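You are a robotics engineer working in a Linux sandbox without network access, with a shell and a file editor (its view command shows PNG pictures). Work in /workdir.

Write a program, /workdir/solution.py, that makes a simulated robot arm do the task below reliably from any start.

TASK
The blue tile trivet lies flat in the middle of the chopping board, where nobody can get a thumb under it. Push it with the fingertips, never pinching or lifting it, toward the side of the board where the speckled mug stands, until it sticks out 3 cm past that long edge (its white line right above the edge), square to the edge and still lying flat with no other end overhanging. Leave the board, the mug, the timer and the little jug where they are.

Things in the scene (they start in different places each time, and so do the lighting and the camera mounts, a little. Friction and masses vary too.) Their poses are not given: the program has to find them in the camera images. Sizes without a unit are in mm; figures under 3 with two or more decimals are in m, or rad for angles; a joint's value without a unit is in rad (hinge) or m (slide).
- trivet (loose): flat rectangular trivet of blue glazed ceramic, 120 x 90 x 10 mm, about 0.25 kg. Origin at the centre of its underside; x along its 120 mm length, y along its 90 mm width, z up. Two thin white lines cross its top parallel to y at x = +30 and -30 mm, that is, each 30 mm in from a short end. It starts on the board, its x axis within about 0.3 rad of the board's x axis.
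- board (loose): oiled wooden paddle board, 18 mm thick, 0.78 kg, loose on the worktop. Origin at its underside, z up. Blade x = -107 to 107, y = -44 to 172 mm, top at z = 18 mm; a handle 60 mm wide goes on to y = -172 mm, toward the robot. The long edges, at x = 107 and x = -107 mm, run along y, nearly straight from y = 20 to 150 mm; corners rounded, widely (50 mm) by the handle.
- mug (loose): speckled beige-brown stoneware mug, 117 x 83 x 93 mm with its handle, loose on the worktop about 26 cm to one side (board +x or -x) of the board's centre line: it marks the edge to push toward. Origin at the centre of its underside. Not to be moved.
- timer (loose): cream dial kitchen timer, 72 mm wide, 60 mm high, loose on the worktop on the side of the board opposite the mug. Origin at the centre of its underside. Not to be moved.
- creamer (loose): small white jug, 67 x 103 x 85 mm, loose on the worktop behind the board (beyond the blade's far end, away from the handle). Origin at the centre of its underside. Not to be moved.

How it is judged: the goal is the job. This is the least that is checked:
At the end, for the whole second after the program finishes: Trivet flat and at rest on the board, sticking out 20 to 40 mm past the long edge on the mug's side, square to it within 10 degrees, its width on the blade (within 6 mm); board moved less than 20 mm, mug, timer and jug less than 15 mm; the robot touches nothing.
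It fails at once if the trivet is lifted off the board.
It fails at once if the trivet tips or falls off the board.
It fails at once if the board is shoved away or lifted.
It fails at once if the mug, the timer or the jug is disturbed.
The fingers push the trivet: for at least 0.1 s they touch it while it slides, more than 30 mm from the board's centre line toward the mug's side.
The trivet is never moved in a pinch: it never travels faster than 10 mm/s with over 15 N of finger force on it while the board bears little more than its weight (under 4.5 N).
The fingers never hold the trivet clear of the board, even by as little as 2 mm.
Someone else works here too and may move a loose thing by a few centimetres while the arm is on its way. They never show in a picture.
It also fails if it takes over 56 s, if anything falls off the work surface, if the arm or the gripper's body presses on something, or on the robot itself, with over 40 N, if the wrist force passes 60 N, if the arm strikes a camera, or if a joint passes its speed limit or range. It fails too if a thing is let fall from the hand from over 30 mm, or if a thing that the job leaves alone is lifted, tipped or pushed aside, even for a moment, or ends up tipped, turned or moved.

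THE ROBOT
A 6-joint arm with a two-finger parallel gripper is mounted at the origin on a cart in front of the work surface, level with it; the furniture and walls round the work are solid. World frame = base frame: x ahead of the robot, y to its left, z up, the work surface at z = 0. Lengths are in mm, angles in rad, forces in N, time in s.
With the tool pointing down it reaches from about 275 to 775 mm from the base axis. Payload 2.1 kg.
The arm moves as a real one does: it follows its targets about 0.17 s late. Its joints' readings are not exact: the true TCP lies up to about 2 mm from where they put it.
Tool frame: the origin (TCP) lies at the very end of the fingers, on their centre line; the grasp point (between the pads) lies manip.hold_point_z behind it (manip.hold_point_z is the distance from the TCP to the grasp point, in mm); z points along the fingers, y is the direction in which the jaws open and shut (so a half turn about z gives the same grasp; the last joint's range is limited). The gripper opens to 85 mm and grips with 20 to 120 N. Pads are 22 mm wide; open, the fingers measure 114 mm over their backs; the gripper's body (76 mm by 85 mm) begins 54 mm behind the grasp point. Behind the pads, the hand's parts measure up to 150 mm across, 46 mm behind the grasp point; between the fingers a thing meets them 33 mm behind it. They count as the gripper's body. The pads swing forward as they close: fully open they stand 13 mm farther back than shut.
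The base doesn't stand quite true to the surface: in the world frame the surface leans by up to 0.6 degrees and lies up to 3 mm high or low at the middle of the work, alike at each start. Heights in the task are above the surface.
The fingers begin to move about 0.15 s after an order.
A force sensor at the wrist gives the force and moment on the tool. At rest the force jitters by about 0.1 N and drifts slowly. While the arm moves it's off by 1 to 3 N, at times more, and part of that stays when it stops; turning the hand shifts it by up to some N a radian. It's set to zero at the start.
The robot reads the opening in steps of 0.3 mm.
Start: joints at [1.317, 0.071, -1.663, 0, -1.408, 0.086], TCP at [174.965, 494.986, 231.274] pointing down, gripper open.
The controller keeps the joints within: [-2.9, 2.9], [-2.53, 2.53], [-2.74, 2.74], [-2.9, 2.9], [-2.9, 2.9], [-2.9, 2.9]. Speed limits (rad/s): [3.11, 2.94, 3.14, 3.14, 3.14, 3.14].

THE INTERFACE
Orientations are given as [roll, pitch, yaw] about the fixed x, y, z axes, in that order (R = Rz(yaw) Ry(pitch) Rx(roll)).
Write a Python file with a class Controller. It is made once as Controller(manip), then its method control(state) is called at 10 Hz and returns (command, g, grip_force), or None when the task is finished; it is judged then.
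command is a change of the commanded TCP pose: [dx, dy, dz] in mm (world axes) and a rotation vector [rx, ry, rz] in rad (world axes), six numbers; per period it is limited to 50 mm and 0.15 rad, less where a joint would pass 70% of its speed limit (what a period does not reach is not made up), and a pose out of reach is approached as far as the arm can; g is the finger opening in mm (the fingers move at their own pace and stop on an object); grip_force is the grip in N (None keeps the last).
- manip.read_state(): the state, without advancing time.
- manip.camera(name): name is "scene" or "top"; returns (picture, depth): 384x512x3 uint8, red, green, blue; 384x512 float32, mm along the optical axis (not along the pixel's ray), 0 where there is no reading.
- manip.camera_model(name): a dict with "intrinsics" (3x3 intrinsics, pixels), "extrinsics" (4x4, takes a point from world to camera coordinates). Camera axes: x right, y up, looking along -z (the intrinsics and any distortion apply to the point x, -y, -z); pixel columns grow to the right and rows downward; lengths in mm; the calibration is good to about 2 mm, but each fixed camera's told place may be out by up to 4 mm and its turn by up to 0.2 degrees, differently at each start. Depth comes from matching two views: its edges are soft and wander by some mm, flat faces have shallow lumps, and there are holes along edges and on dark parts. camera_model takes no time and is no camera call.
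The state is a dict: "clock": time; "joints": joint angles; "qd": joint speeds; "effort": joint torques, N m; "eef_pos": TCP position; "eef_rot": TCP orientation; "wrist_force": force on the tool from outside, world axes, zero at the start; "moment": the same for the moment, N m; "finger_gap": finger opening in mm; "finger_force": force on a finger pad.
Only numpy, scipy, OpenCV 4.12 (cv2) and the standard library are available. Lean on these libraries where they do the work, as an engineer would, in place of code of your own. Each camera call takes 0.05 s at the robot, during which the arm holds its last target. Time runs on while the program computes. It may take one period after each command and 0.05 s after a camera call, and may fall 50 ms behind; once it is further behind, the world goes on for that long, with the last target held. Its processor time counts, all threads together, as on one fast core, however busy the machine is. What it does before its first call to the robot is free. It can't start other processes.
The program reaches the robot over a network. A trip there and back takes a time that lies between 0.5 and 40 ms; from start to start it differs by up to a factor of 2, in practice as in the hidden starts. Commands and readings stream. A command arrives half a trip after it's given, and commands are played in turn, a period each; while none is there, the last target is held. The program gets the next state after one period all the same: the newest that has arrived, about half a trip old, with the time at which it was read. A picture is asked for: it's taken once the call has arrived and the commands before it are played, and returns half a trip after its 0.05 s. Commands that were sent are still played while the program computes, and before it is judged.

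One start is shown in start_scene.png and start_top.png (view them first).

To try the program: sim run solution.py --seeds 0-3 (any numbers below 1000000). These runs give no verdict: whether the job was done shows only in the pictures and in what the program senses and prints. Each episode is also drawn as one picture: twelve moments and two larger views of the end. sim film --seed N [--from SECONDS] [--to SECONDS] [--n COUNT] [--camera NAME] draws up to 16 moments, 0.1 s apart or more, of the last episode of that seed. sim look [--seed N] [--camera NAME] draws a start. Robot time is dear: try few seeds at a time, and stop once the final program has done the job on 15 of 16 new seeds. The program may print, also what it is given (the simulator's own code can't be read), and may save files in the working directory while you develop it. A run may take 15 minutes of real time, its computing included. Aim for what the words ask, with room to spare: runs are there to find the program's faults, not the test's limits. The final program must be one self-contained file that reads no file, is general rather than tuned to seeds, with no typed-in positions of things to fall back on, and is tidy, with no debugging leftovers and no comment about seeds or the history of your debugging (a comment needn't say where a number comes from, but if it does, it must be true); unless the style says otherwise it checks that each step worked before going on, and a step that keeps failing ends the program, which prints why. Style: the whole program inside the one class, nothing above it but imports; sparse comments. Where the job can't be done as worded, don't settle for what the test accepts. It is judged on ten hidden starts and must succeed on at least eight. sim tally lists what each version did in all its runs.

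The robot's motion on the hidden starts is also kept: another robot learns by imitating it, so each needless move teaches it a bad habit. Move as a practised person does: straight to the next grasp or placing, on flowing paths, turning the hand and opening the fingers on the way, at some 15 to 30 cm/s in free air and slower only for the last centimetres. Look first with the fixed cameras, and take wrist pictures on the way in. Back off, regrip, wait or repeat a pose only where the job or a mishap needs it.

View /workdir/start_scene.png

View /workdir/start_top.png

```bash
cd /workdir; ls -la; sim --help; sim run --help; sim look --help; sim film --help; python3 -c "import numpy, scipy, cv2; print(numpy.__version__, scipy.__version__, cv2.__version__)"; nproc
```

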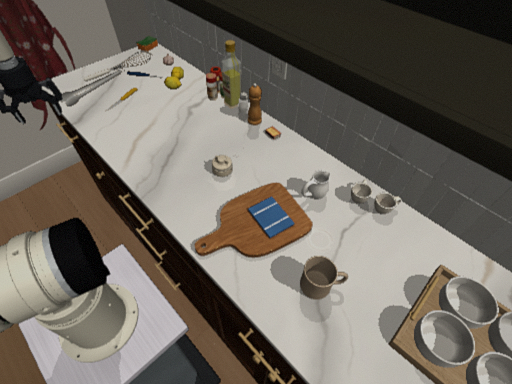

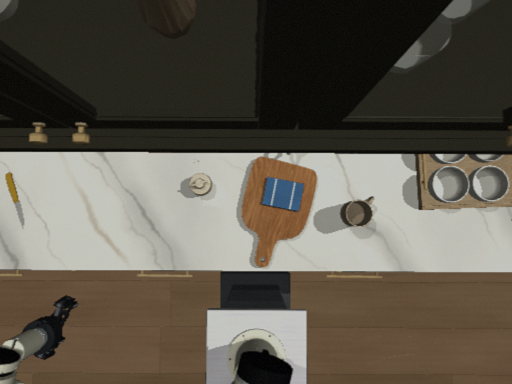

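```text
total 592
drwxr-xr-x  3 agent agent   4096 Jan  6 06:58 .
drwxr-xr-x 23 root  root    4096 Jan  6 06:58 ..
drwxr-xr-x  2 agent agent   4096 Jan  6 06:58 pics
-rw-r--r--  1 agent agent 329807 Jan  1  1970 start_scene.png
-rw-r--r--  1 agent agent 259117 Jan  1  1970 start_top.png
usage: sim [-h] {run,look,film,tally} ...

positional arguments:
  {run,look,film,tally}

options:
  -h, --help            show this help message and exit
usage: sim run [-h] [--seeds SEEDS] [--film] program

positional arguments:
  program

options:
  -h, --help     show this help message and exit
  --seeds SEEDS
  --film
usage: sim look [-h] [--seed SEED] [--camera CAMERA]

options:
  -h, --help       show this help message and exit
  --seed SEED
  --camera CAMERA
usage: sim film [-h] [--seed SEED] [--from START] [--to STOP] [--n N]
                [--camera CAMERA]

options:
  -h, --help       show this help message and exit
  --seed SEED
  --from START
  --to STOP
  --n N
  --camera CAMERA
2.3.5 1.16.1 4.12.0
4
```

```bash
cd /workdir; mkdir -p data; cat > grab.py <<'E'
import numpy as np, os, glob
class Controller:
    def __init__(self, manip):
        self.m=manip
    def control(self, s):
        m=self.m
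        print([a for a in dir(m) if not a.startswith('_')], m.hold_point_z)
        print(s)
        d={}
        for n in ('scene','top'):
            for k in range(2):
                im,dp=m.camera(n); d[f'{n}_im{k}']=im; d[f'{n}_d{k}']=dp
            cm=m.camera_model(n); d[n+'_K']=cm['intrinsics']; d[n+'_E']=cm['extrinsics']
            print(cm)
        i=len(glob.glob('/workdir/data/g*.npz'))
        np.savez(f'/workdir/data/g{i}.npz',**d)
        return None
E
sim run grab.py --seeds 0-0; ls data pics
```

```text
seed 0: ran (1.5 s)
  peaks (forces smoothed over 0.04 s; joint_speed as a share of its limit): {'wrist_N': 0.02, 'joint_speed': 0.0}
  printed:
    ['Unreachable', 'camera', 'camera_model', 'hold_point_z', 'read_state'] 18.700000000000003
    {'clock': 0.0, 'joints': array([ 1.31749647e+00,  7.09427572e-02, -1.66332536e+00,  7.29439150e-05,
           -1.40771061e+00,  8.64850318e-02]), 'qd': array([ 2.76866159e-04, -8.52942585e-05, -1.38860977e-03, -3.49983924e-04,
            8.60241061e-04, -8.28992339e-05]), 'effort': array([-6.59799017e-02, -2.38494385e+01,  2.40309256e+01, -8.53584434e-01,
            1.18036641e-02,  2.25542238e-02]), 'eef_pos': array([174.93508625, 494.95756046, 231.07826447]), 'eef_rot': array([-3.14155430e+00,  3.90848703e-04,  1.23099959e+00]), 'wrist_force': array([0., 0., 0.]), 'moment': array([-4.39764178e-05, -6.18762248e-04,  3.74295719e-04]), 'finger_force': 0.0, 'finger_gap': 85.425}
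    {'intrinsics': array([[314.68535902,   0.        , 253.34448992],
           [  0.        , 314.68535902, 191.08202869],
           [  0.        ,   0.        ,   1.        ]]), 'extrinsics': array([[ 6.98871222e-01, -7.14936527e-01, -2.10897286e-02,
            -3.63208725e+02],
           [ 5.65549394e-01,  5.34309089e-01,  6.28225820e-01,
            -3.39986729e+02],
           [-4.37873152e-01, -4.50976230e-01,  7.77745166e-01,
            -7.55373409e+02],
           [ 0.00000000e+00,  0.00000000e+00,  0.00000000e+00,
             1.00000000e+00]])}
    {'intrinsics': array([[421.99231122,   0.        , 252.9033865 ],
           [  0.        , 421.99231122, 187.6364661 ],
           [  0.        ,   0.        ,   1.        ]]), 'extrinsics': array([[ 4.12286362e-03, -9.99971079e-01,  6.39088725e-03,
             4.36804852e+01],
           [ 9.97619642e-01,  4.55291538e-03,  6.88064055e-02,
            -5.66763552e+02],
           [-6.88335127e-02,  6.09199522e-03,  9.97609560e-01,
            -1.32006461e+03],
           [ 0.00000000e+00,  0.00000000e+00,  0.00000000e+00,
             1.00000000e+00]])}
1 run
data:
g0.npz

pics:
```

```bash
cd /workdir; sed -i 's/        print(s)//; s/            print(cm)//; s/        print(\[a.*//' grab.py; sim run grab.py --seeds 1-7; ls data pics; sim tally
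```

```text
seed 1: ran (1.51 s)
  peaks (forces smoothed over 0.04 s; joint_speed as a share of its limit): {'wrist_N': 0.02, 'joint_speed': 0.0}
seed 2: ran (1.51 s)
  peaks (forces smoothed over 0.04 s; joint_speed as a share of its limit): {'wrist_N': 0.02, 'joint_speed': 0.0}
seed 3: ran (1.51 s)
  peaks (forces smoothed over 0.04 s; joint_speed as a share of its limit): {'wrist_N': 0.02, 'joint_speed': 0.0}
seed 4: ran (1.5 s)
  peaks (forces smoothed over 0.04 s; joint_speed as a share of its limit): {'wrist_N': 0.02, 'joint_speed': 0.0}
seed 5: ran (1.51 s)
  peaks (forces smoothed over 0.04 s; joint_speed as a share of its limit): {'wrist_N': 0.02, 'joint_speed': 0.0}
seed 6: ran (1.51 s)
  peaks (forces smoothed over 0.04 s; joint_speed as a share of its limit): {'wrist_N': 0.02, 'joint_speed': 0.0}
seed 7: ran (1.51 s)
  peaks (forces smoothed over 0.04 s; joint_speed as a share of its limit): {'wrist_N': 0.02, 'joint_speed': 0.0}
7 run
data:
g0.npz
g1.npz
g2.npz
g3.npz
g4.npz
g5.npz
g6.npz
g7.npz

pics:
version 1, grab.py: 1 runs, on seeds 0; peak wrist force 0 N, highest fall 0 mm, largest shift of a thing to be left alone 0 mm
version 2, grab.py: 7 runs, on seeds 1-7; peak wrist force 0 N, highest fall 0 mm, largest shift of a thing to be left alone 0 mm
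The program as it stands hasn't run.
```

```bash
cd /workdir; cat > v.py <<'E'
import numpy as np, cv2
for n in ('scene','top'):
    ims=[np.load(f'data/g{i}.npz')[n+'_im0'] for i in range(8)]
    cv2.imwrite(f'data/all_{n}.png',np.vstack([np.hstack(ims[:3]),np.hstack(ims[3:6]),np.hstack(ims[6:]+[ims[0]*0])])[...,::-1])
E
python3 v.py; python3 -c "import matplotlib; print(matplotlib.__version__)"
```

View /workdir/data/all_scene.png

View /workdir/data/all_top.png

```text
Traceback (most recent call last):
  File "<string>", line 1, in <module>
    import matplotlib; print(matplotlib.__version__)
    ^^^^^^^^^^^^^^^^^
ModuleNotFoundError: No module named 'matplotlib'
```

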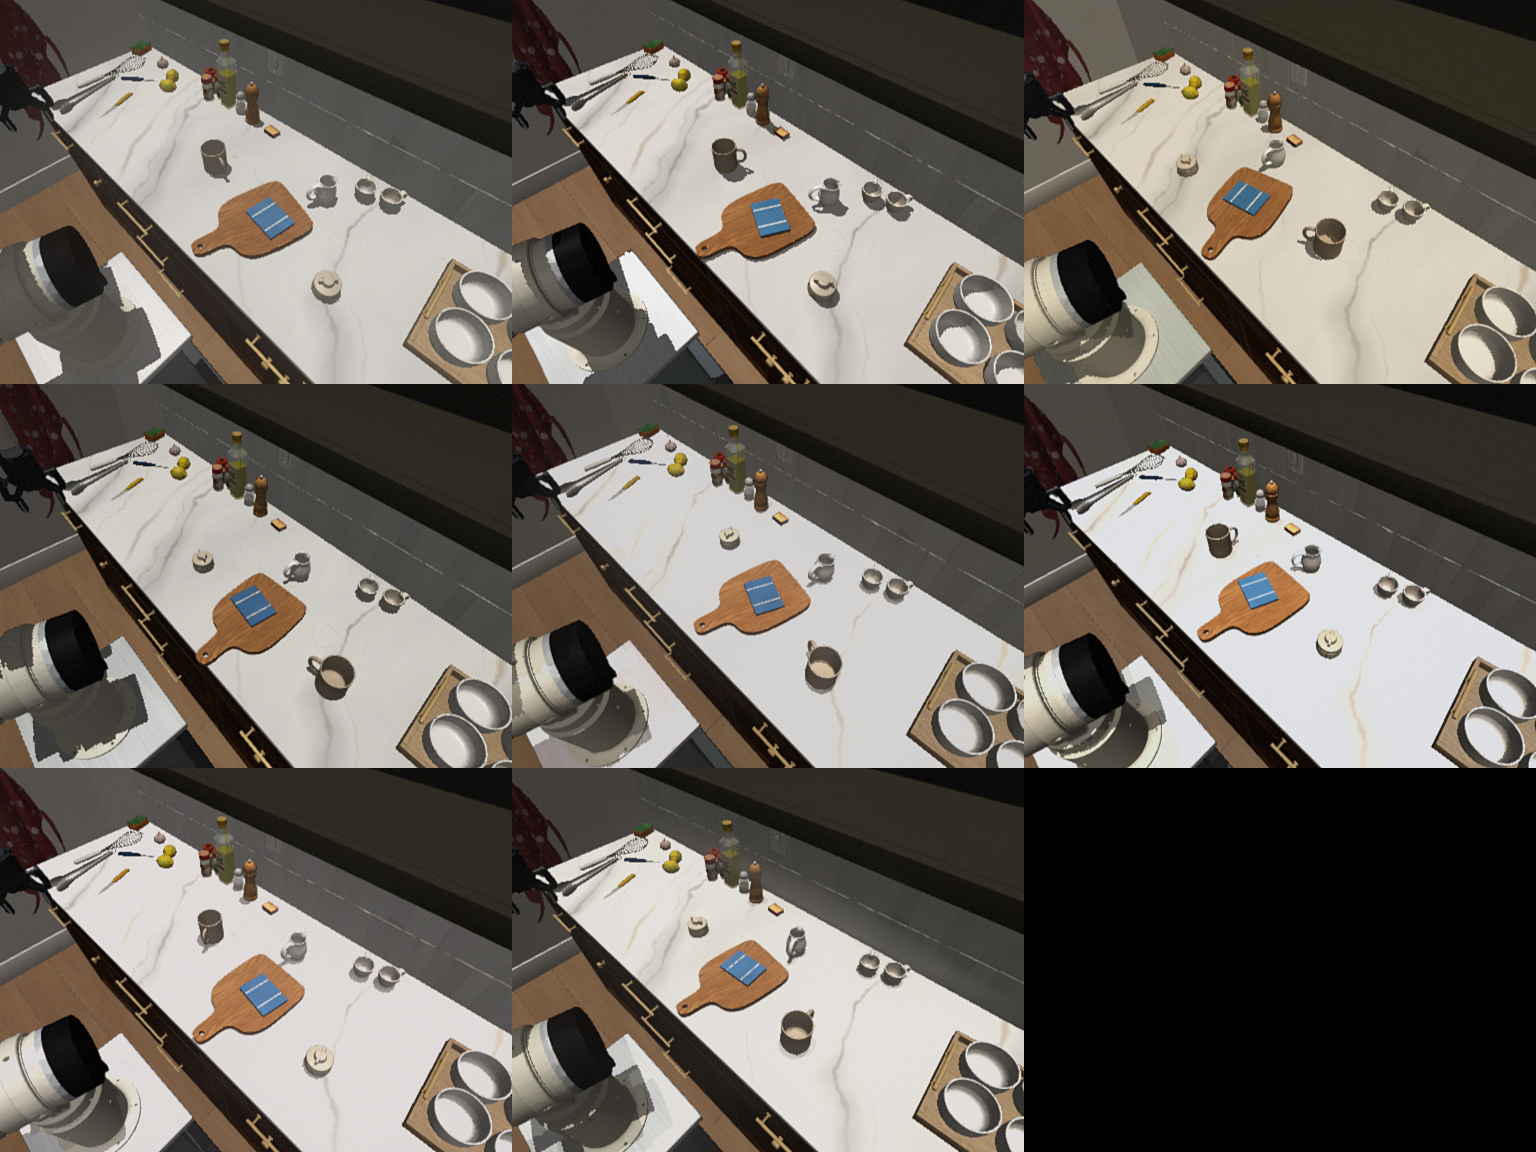

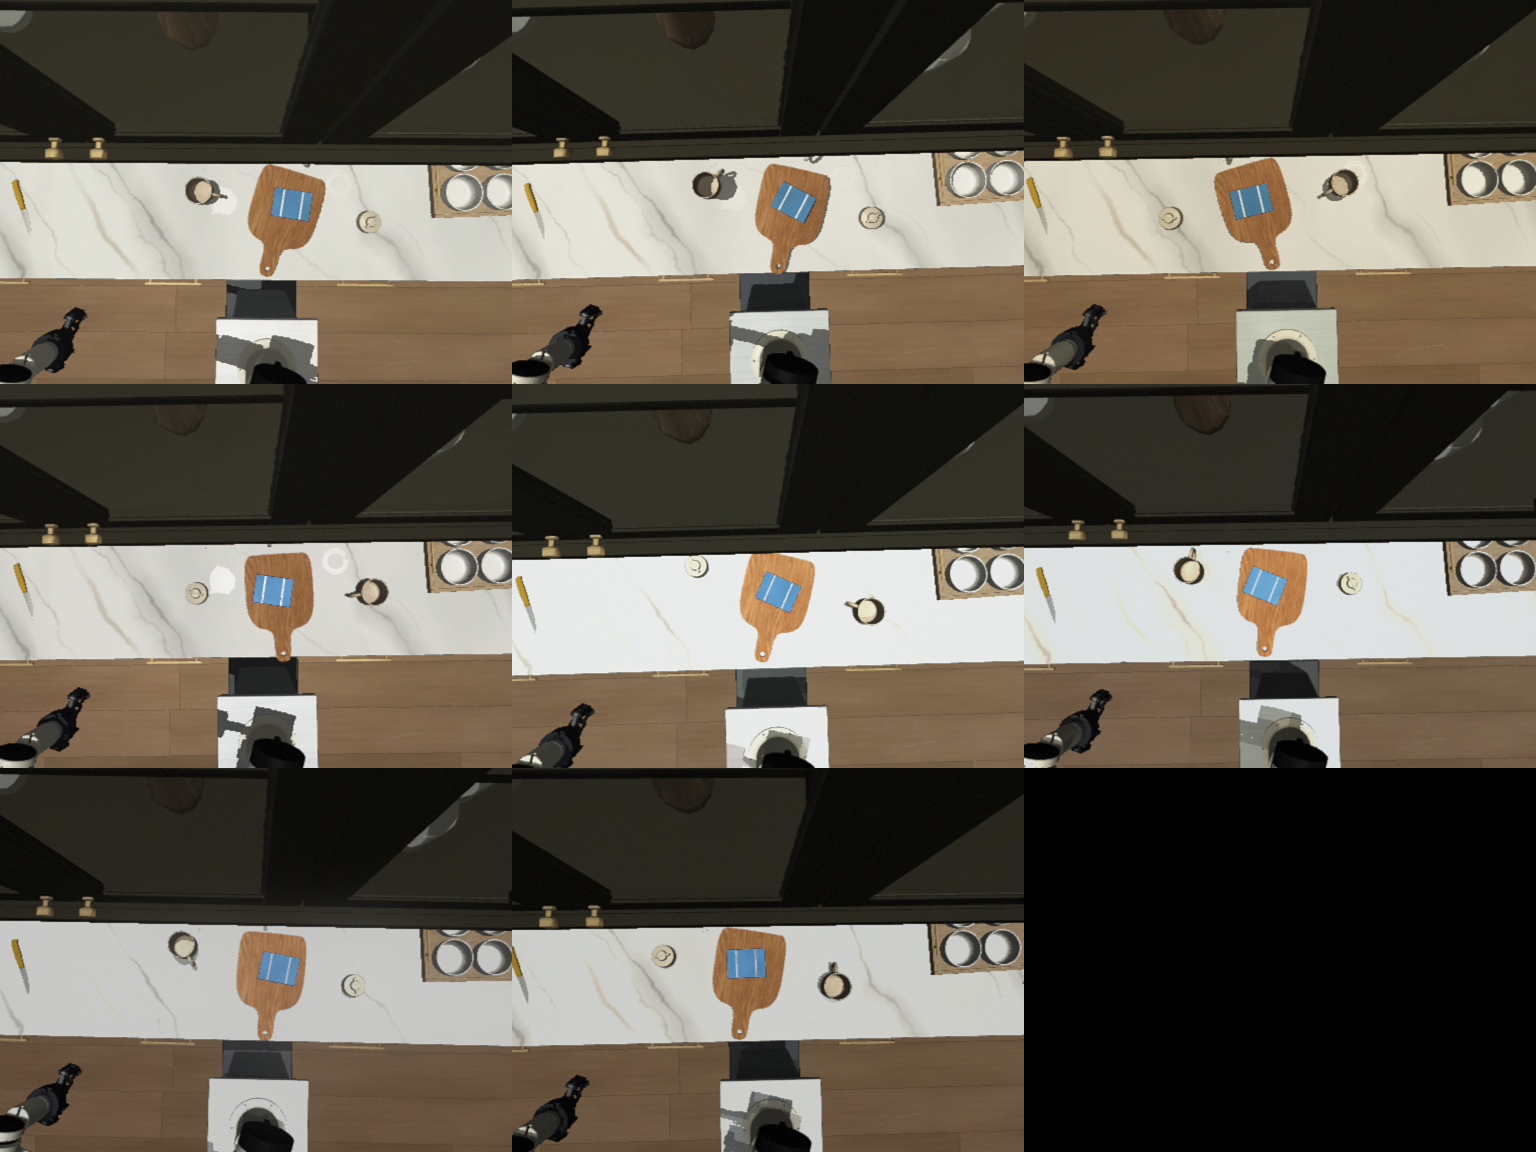

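```bash
cd /workdir; cat > u.py <<'E'
import numpy as np, cv2
def cloud(d,K,E):
    v,u=np.mgrid[:d.shape[0],:d.shape[1]]
    c=np.stack([(u-K[0,2])/K[0,0]*d,-(v-K[1,2])/K[1,1]*d,-d],-1)
    T=np.linalg.inv(E); return c@T[:3,:3].T+T[:3,3]
def proj(P,K,E):
    c=P@E[:3,:3].T+E[:3,3]
    return np.stack([K[0,2]+K[0,0]*c[...,0]/-c[...,2],K[1,2]-K[1,1]*c[...,1]/-c[...,2]],-1)
def rect(im,K,E,z,x0=200,x1=800,y0=-400,y1=400,s=1):
    X,Y=np.meshgrid(np.arange(x1,x0,-s),np.arange(y1,y0,-s),indexing='ij')
    p=proj(np.stack([X,Y,X*0+z],-1).astype(float),K,E).astype(np.float32)
    return cv2.remap(im,p[...,0],p[...,1],cv2.INTER_CUBIC)
E
cat > v.py <<'E'
from u import *
g=np.load('data/g0.npz')
out=[]
for n in ('scene','top'):
    K,E=g[n+'_K'],g[n+'_E']; d=g[n+'_d0']; P=cloud(d,K,E)
    print(n,np.linalg.inv(E)[:3,3])
    h=np.clip((P[...,2]+10)/50*255,0,255).astype(np.uint8); h=cv2.applyColorMap(h,cv2.COLORMAP_TURBO); h[d==0]=0
    out.append(np.hstack([rect(g[n+'_im0'],K,E,22)[...,::-1],rect(h,K,E,22)]))
    print('noise',np.std((g[n+'_d0']-g[n+'_d1'])[(d>0)&(g[n+'_d1']>0)&(abs(P[...,2])<5)]))
cv2.imwrite('data/r.png',np.vstack(out))
S=np.zeros((1200,1200,3),np.uint8)
for i in range(8):
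  g=np.load(f'data/g{i}.npz')
  for n,c in (('scene',(0,255,0)),('top',(255,200,0))):
    d=g[n+'_d0'];P=cloud(d,g[n+'_K'],g[n+'_E'])[d>0]
    P=P[(abs(P[:,1])<400)&(P[:,0]>-100)&(P[:,0]<1099)&(P[:,2]>-100)&(P[:,2]<1099)]
    S[(1099-P[:,2]).astype(int),(P[:,0]+100).astype(int)]=c
for k in range(0,1200,100):
    S[k]=70;S[:,k]=70
    cv2.putText(S,str(k-100),(k,1190),0,.5,(255,255,255));cv2.putText(S,str(1100-k),(0,k),0,.5,(255,255,255))
cv2.imwrite('data/side.png',S)
E
python3 v.py
```

View /workdir/data/r.png

View /workdir/data/side.png

```text
scene [ 115.35767835 -418.66863723  793.41648532]
noise 2.9305656
top [ 474.36967907   54.30147576 1355.62688328]
noise 3.8229334
```

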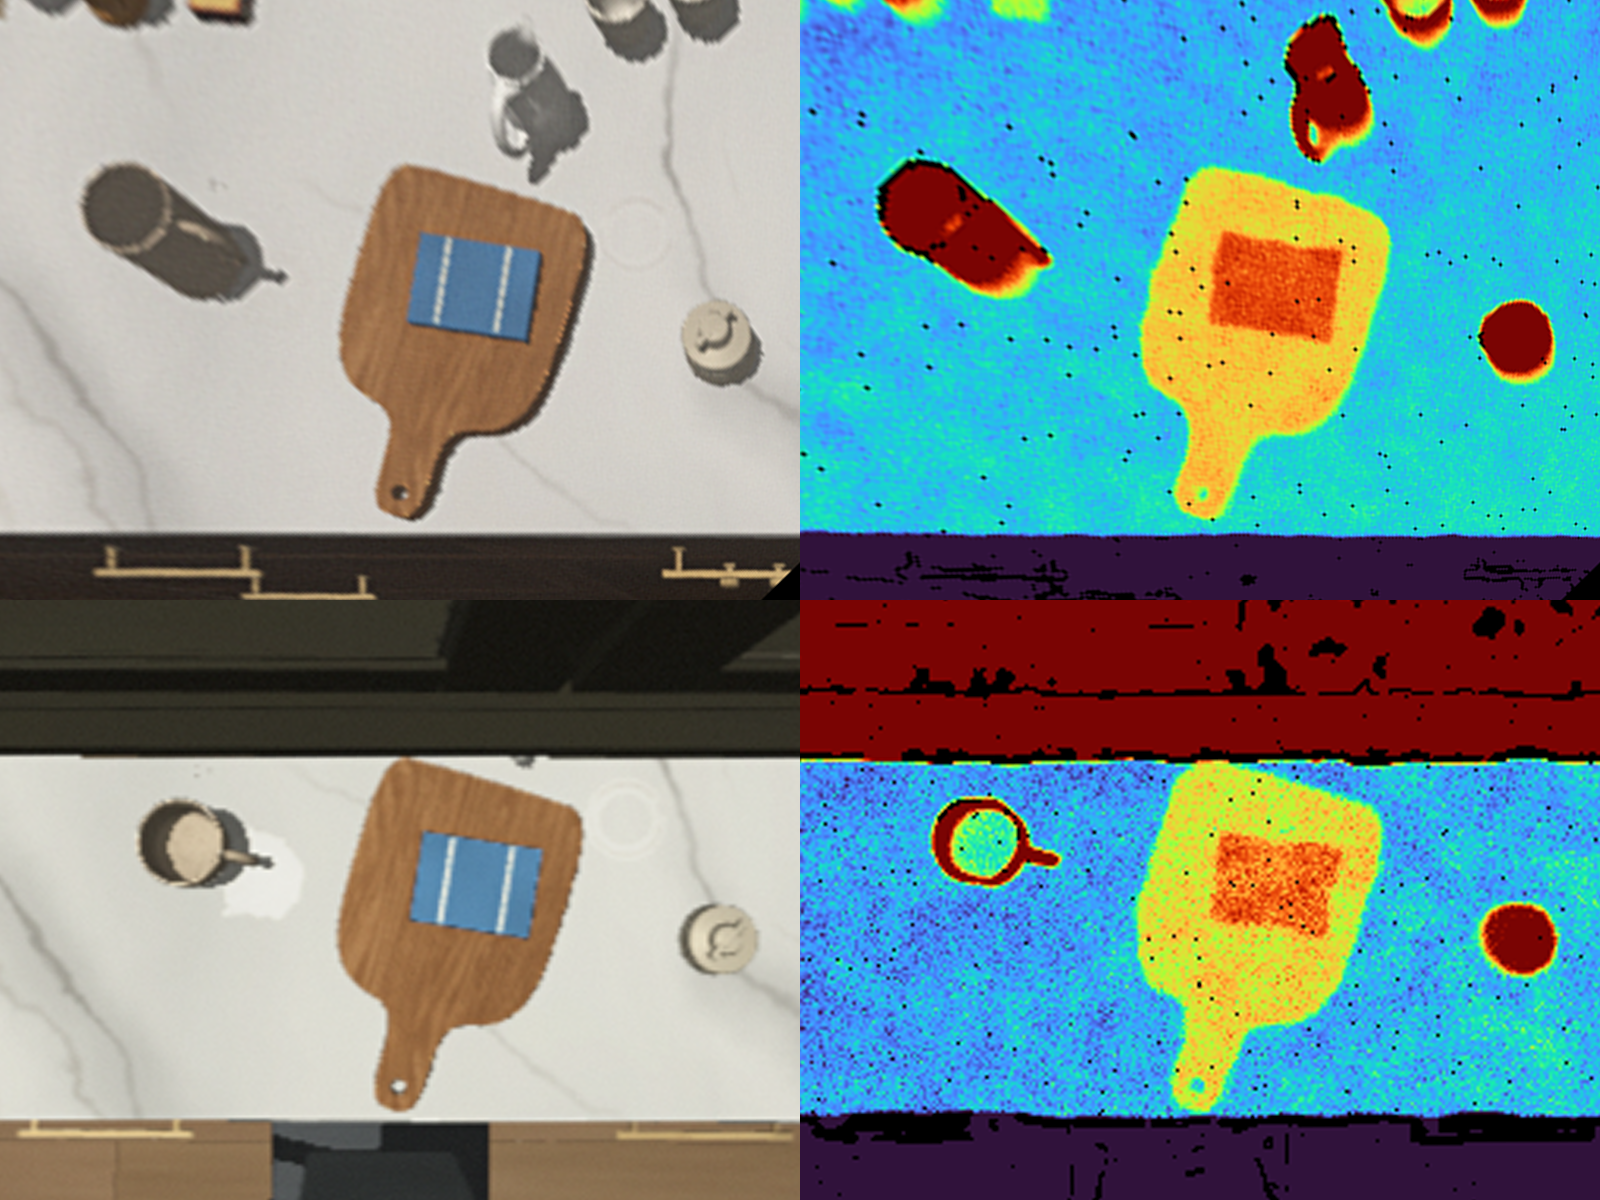

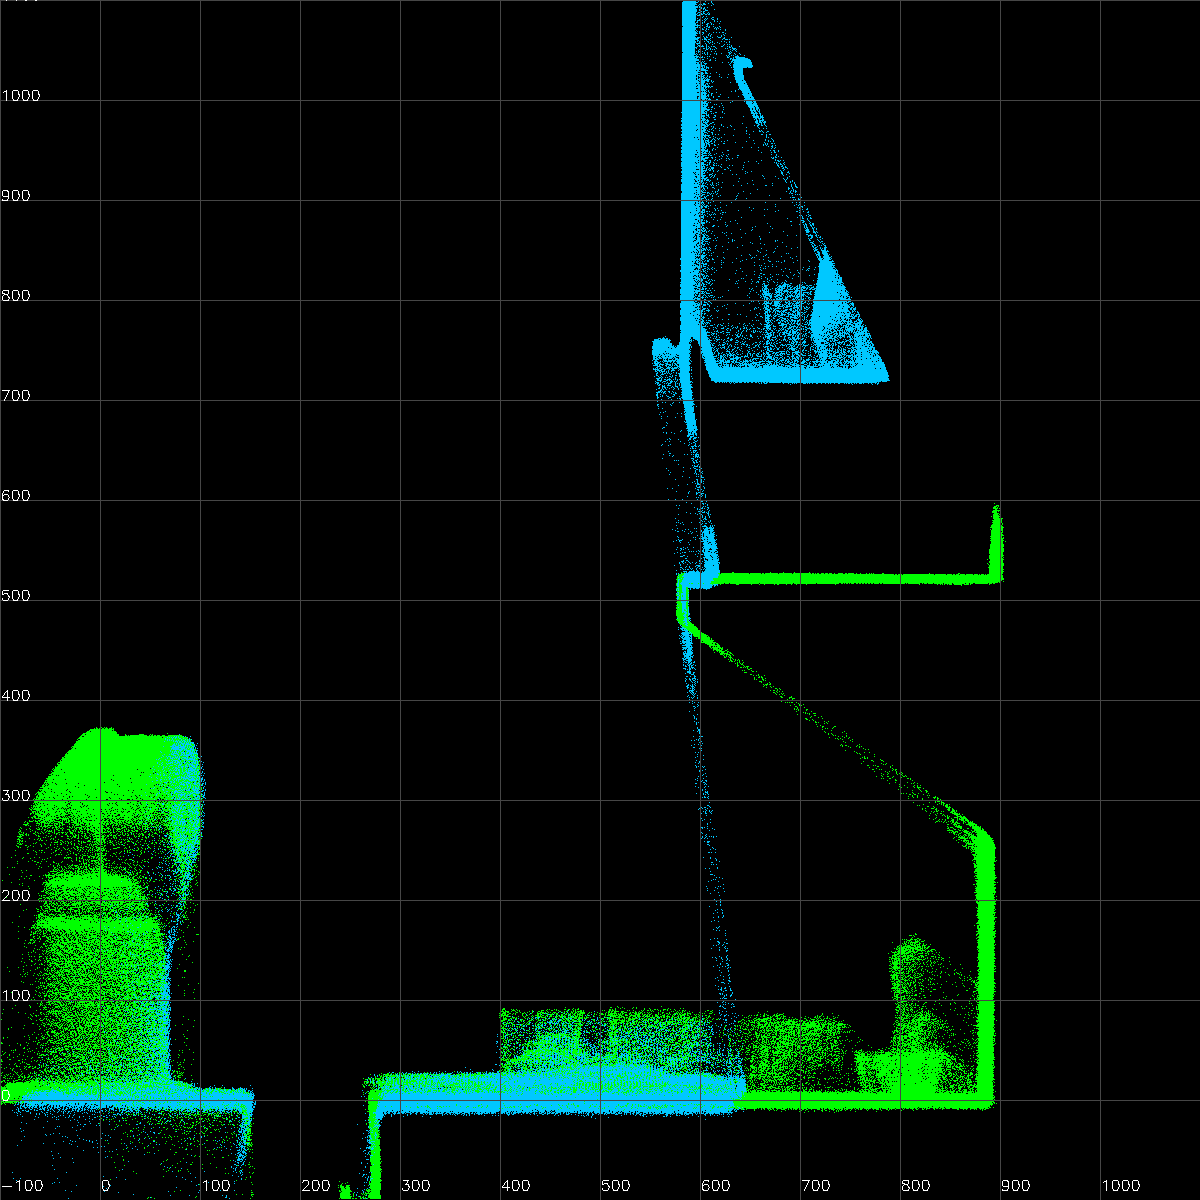

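```bash
cd /workdir; cat > probe.py <<'E'
import numpy as np, pickle
class Controller:
    def __init__(self, manip):
        self.m=manip; self.log=[]; self.pics=[]; self.g=self.run()
    def shot(self):
        d={}
        for n in ('scene','top'):
            d[n]=self.m.camera(n)+(self.m.camera_model(n),)
        d['s']=self.m.read_state(); self.pics.append(d)
    def go(self,p,yaw,n):
        p=np.array(p,float); a=self.p.copy(); y0=self.yaw
        for i in range(1,n+1):
            s=(1-np.cos(np.pi*i/n))/2
            q=a+(p-a)*s; y=y0+(yaw-y0)*s
            c=np.r_[q-self.p,0,0,y-self.yaw]; self.p=q; self.yaw=y
            yield c,55,None
        for i in range(6): yield np.zeros(6),55,None
    def run(self):
        self.p=self.s['eef_pos'].copy(); self.yaw=self.s['eef_rot'][2]
        self.shot()
        yield from self.go([430,0,150],np.pi/2,30); self.shot()
        yield from self.go([450,-60,60],np.pi/2,12); self.shot()
        pickle.dump((self.log,self.pics),open('/workdir/data/probe.pk','wb'))
    def control(self, s):
        self.s=s
        r=next(self.g,None); self.log.append((s,self.p.copy(),self.yaw)); return r
E
sim run probe.py --seeds 0-0; cat > v.py <<'E'
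from u import *; import pickle
np.set_printoptions(precision=2,suppress=True,linewidth=200)
log,pics=pickle.load(open('data/probe.pk','rb'))
for s,p,y in log: print('%.2f'%s['clock'],p,s['eef_pos'],s['eef_rot'],s['wrist_force'],s['finger_gap'])
q=np.array([s['joints'] for s,_,_ in log]);P=np.array([s['eef_pos'] for s,_,_ in log])
a=q[:,1];b=a-q[:,2];r=np.hypot(P[:,0],P[:,1])
A=np.r_[np.c_[np.sin(a),np.sin(b),np.cos(b),a*0,a*0+1],np.c_[np.cos(a),np.cos(b),-np.sin(b),a*0+1,a*0]]
x,res,*_=np.linalg.lstsq(A,np.r_[r,P[:,2]],rcond=None);print(x,res,q[-1])
cv2.imwrite('data/r.png',np.vstack([np.hstack([p[n][0] for n in('scene','top')]) for p in pics[1:]])[...,::-1])
S=np.zeros((900,1800,3),np.uint8)
for j,p in enumerate(pics[1:]):
  for n,c in (('scene',(0,255,0)),('top',(255,200,0))):
    d=p[n][1];P=cloud(d,p[n][2]['intrinsics'],p[n][2]['extrinsics'])[d>0]
    P=P[(abs(P[:,1])<200)&(P[:,0]>-100)&(P[:,0]<799)&(P[:,2]>-100)&(P[:,2]<799)]
    S[(799-P[:,2]).astype(int),(P[:,0]+100+900*j).astype(int)]=c
for k in range(0,1800,100):
    S[k%900]=70;S[:,k]=70
    cv2.putText(S,str(k%900-100),(k,890),0,.5,(255,255,255));cv2.putText(S,str(800-k),(0,k),0,.5,(255,255,255))
cv2.imwrite('data/side.png',S)
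E
python3 v.py
```

View /workdir/data/r.png

View /workdir/data/side.png

```text
seed 0: ran (7.01 s)
  peaks (forces smoothed over 0.04 s; joint_speed as a share of its limit): {'wrist_N': 0.4, 'joint_speed': 0.28}
seed 0 drawn, picture: /workdir/pics/film_9_0.png
1 run
0.00 [175.63 493.6  230.86] [174.94 494.96 231.08] [-3.14  0.    1.23] [0. 0. 0.] 85.425
0.20 [177.72 489.55 230.19] [174.93 494.96 231.07] [-3.14  0.    1.23] [-0.27 -0.02 -0.27] 85.425
0.30 [181.18 482.85 229.09] [175.25 494.44 231.17] [-3.14  0.    1.23] [-0.46  0.11  0.33] 79.73
0.40 [185.96 473.56 227.57] [176.68 491.44 230.46] [-3.14  0.    1.23] [-0.84  0.33  0.62] 66.33
0.50 [192.02 461.8  225.65] [179.53 485.89 229.54] [-3.14  0.    1.24] [-0.38  0.44  0.2 ] 55.275000000000006
0.60 [199.29 447.69 223.34] [183.74 477.91 228.42] [-3.14  0.    1.24] [-1.07  0.25 -0.21] 54.940000000000005
0.70 [207.69 431.39 220.67] [189.23 467.45 226.85] [-3.14  0.    1.25] [-1.49  0.38 -0.  ] 54.940000000000005
0.80 [217.13 413.07 217.67] [195.94 454.63 224.83] [-3.14 -0.    1.26] [-1.05  0.86 -0.66] 54.940000000000005
0.90 [227.51 392.94 214.37] [203.76 439.6  222.46] [-3.14 -0.    1.27] [-1.07 -0.32 -0.53] 54.940000000000005
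1.00 [238.7  371.22 210.81] [212.64 422.5  219.73] [-3.14 -0.    1.28] [ 0.03  0.74 -1.11] 54.940000000000005
1.10 [250.6  348.14 207.03] [222.52 403.49 216.69] [-3.14 -0.    1.29] [-0.2   0.33 -0.5 ] 54.940000000000005
1.20 [263.06 323.95 203.07] [233.28 382.76 213.36] [ 3.14 -0.    1.31] [ 1.06  1.81 -0.76] 54.940000000000005
1.30 [275.95 298.93 198.97] [244.82 360.57 209.79] [ 3.14 -0.    1.32] [-2.23  0.01 -0.43] 54.940000000000005
1.40 [289.14 273.35 194.78] [256.99 337.13 206.  ] [ 3.14 -0.    1.34] [-0.27  2.57 -0.95] 54.940000000000005
1.50 [302.47 247.48 190.54] [269.66 312.72 202.03] [ 3.14 -0.    1.36] [ 0.22  1.89 -0.16] 54.940000000000005
1.60 [315.8  221.61 186.3 ] [282.69 287.59 197.93] [ 3.14 -0.    1.37] [-0.21  1.87  0.38] 54.940000000000005
1.70 [328.98 196.03 182.11] [295.94 262.03 193.75] [ 3.14 -0.    1.39] [-0.43  0.32 -0.28] 54.940000000000005
1.80 [341.88 171.   178.01] [309.25 236.29 189.53] [ 3.14 -0.    1.41] [-1.45  1.02 -0.63] 54.940000000000005
1.90 [354.34 146.82 174.05] [322.46 210.65 185.32] [ 3.14 -0.    1.43] [ 0.5  -0.22 -0.06] 54.940000000000005
2.00 [366.23 123.74 170.27] [335.44 185.4  181.18] [ 3.14 -0.    1.44] [-0.23 -0.12  0.19] 54.940000000000005
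2.10 [377.43 102.01 166.71] [348.14 160.86 177.56] [ 3.14 -0.    1.46] [-0.8   0.24  1.11] 54.940000000000005
2.20 [387.8   81.88 163.41] [360.12 137.14 173.67] [ 3.14 -0.    1.48] [-2.08 -0.41  0.37] 54.940000000000005
2.30 [397.24  63.57 160.41] [370.98 114.4  169.31] [ 3.14 -0.    1.49] [-0.53  1.65  0.91] 54.940000000000005
2.40 [405.64  47.26 157.74] [381.65  93.39 165.86] [ 3.14 -0.    1.5 ] [-0.34 -0.05 -1.2 ] 54.940000000000005
2.50 [412.91  33.16 155.43] [391.43  74.06 162.67] [ 3.14 -0.    1.52] [-1.06 -0.15 -0.75] 54.940000000000005
2.60 [418.97  21.4  153.5 ] [400.21  56.6  159.76] [ 3.14 -0.    1.53] [-0.92 -1.04 -0.4 ] 54.940000000000005
2.70 [423.76  12.11 151.98] [407.95  41.23 157.19] [ 3.14 -0.    1.54] [-0.59  0.94 -1.31] 54.940000000000005
2.80 [427.21   5.41 150.89] [414.53  28.12 154.99] [ 3.14 -0.    1.55] [ 0.6  -0.06 -1.4 ] 54.940000000000005
2.90 [429.3    1.36 150.22] [419.91  17.41 153.18] [ 3.14 -0.    1.56] [ 0.29 -0.69  0.28] 54.940000000000005
3.00 [430.   0. 150.] [424.18   9.35 151.87] [ 3.14 -0.    1.56] [-0.96 -1.46  0.16] 54.940000000000005
3.10 [430.   0. 150.] [427.29   4.13 150.98] [ 3.14 -0.    1.57] [0.38 0.81 0.11] 54.940000000000005
3.20 [430.   0. 150.] [428.9    1.46 150.41] [-3.14 -0.    1.57] [-0.62 -0.48 -0.2 ] 54.940000000000005
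3.30 [430.   0. 150.] [429.56   0.64 150.29] [ 3.14 -0.    1.57] [-0.43 -0.01 -0.18] 54.940000000000005
3.40 [430.   0. 150.] [429.85   0.5  150.39] [ 3.14 -0.    1.57] [-0.67  0.02  0.13] 54.940000000000005
3.50 [430.   0. 150.] [429.96   0.41 150.39] [ 3.14 -0.    1.57] [-0.59  0.34 -0.06] 54.940000000000005
3.60 [430.   0. 150.] [430.     0.29 150.31] [ 3.14 -0.    1.57] [-0.98  0.28 -0.2 ] 54.940000000000005
3.70 [430.34  -1.02 148.47] [430.     0.19 150.25] [ 3.14 -0.    1.57] [-0.8   0.21 -0.09] 54.940000000000005
3.90 [431.34  -4.02 143.97] [430.09   0.04 150.15] [ 3.14 -0.    1.57] [-0.67 -0.11 -0.41] 54.940000000000005
4.00 [432.93  -8.79 136.82] [430.7   -0.57 149.47] [ 3.14 -0.    1.57] [-1.48  0.83 -0.01] 54.940000000000005
4.10 [435.  -15.  127.5] [431.95  -2.61 146.8 ] [ 3.14 -0.    1.57] [-0.35  0.02  0.27] 54.940000000000005
4.20 [437.41 -22.24 116.65] [432.96  -6.49 140.75] [ 3.14 -0.    1.57] [ 0.06 -0.27  0.95] 54.940000000000005
4.30 [440. -30. 105.] [434.47 -11.96 132.34] [ 3.14 -0.    1.57] [-0.16 -0.08  0.53] 54.940000000000005
4.40 [442.59 -37.76  93.35] [436.5  -18.63 122.26] [ 3.14 -0.    1.57] [-1.65  0.75  0.14] 54.940000000000005
4.50 [445.  -45.   82.5] [438.84 -26.02 111.12] [-3.14 -0.    1.57] [-0.33  0.21 -0.53] 54.940000000000005
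4.60 [447.07 -51.21  73.18] [441.27 -33.66  99.62] [-3.14 -0.    1.57] [ 0.15  0.73 -0.1 ] 54.940000000000005
4.70 [448.66 -55.98  66.03] [443.61 -41.02  88.51] [-3.14 -0.    1.57] [-0.84 -0.94  0.41] 54.940000000000005
4.80 [449.66 -58.98  61.53] [445.34 -47.63  78.24] [-3.14 -0.    1.57] [-0.93 -0.38 -0.9 ] 54.940000000000005
4.90 [450. -60.  60.] [446.7  -53.01  69.83] [-3.14 -0.    1.57] [-0.02 -0.45 -0.06] 54.940000000000005
5.00 [450. -60.  60.] [448.27 -56.84  64.33] [-3.14 -0.    1.57] [-0.09 -0.49 -0.36] 54.940000000000005
5.10 [450. -60.  60.] [449.23 -58.88  61.47] [-3.14 -0.    1.57] [-1.04  0.02 -0.72] 54.940000000000005
5.20 [450. -60.  60.] [449.8  -59.54  60.69] [-3.14 -0.    1.57] [-0.88 -0.37 -0.34] 54.940000000000005
5.30 [450. -60.  60.] [450.15 -59.66  60.69] [ 3.14 -0.    1.57] [-0.48  0.05 -0.12] 54.940000000000005
5.40 [450. -60.  60.] [450.23 -59.72  60.63] [ 3.14 -0.    1.57] [-0.85  0.29 -0.22] 54.940000000000005
5.50 [450. -60.  60.] [450.17 -59.83  60.47] [3.14 0.   1.57] [-0.92 -0.13 -0.19] 54.940000000000005
[342.81 505.04  -0.14 -28.89   2.29] [3.29] [-0.03  0.04 -2.05 -0.   -1.04 -1.6 ]
```

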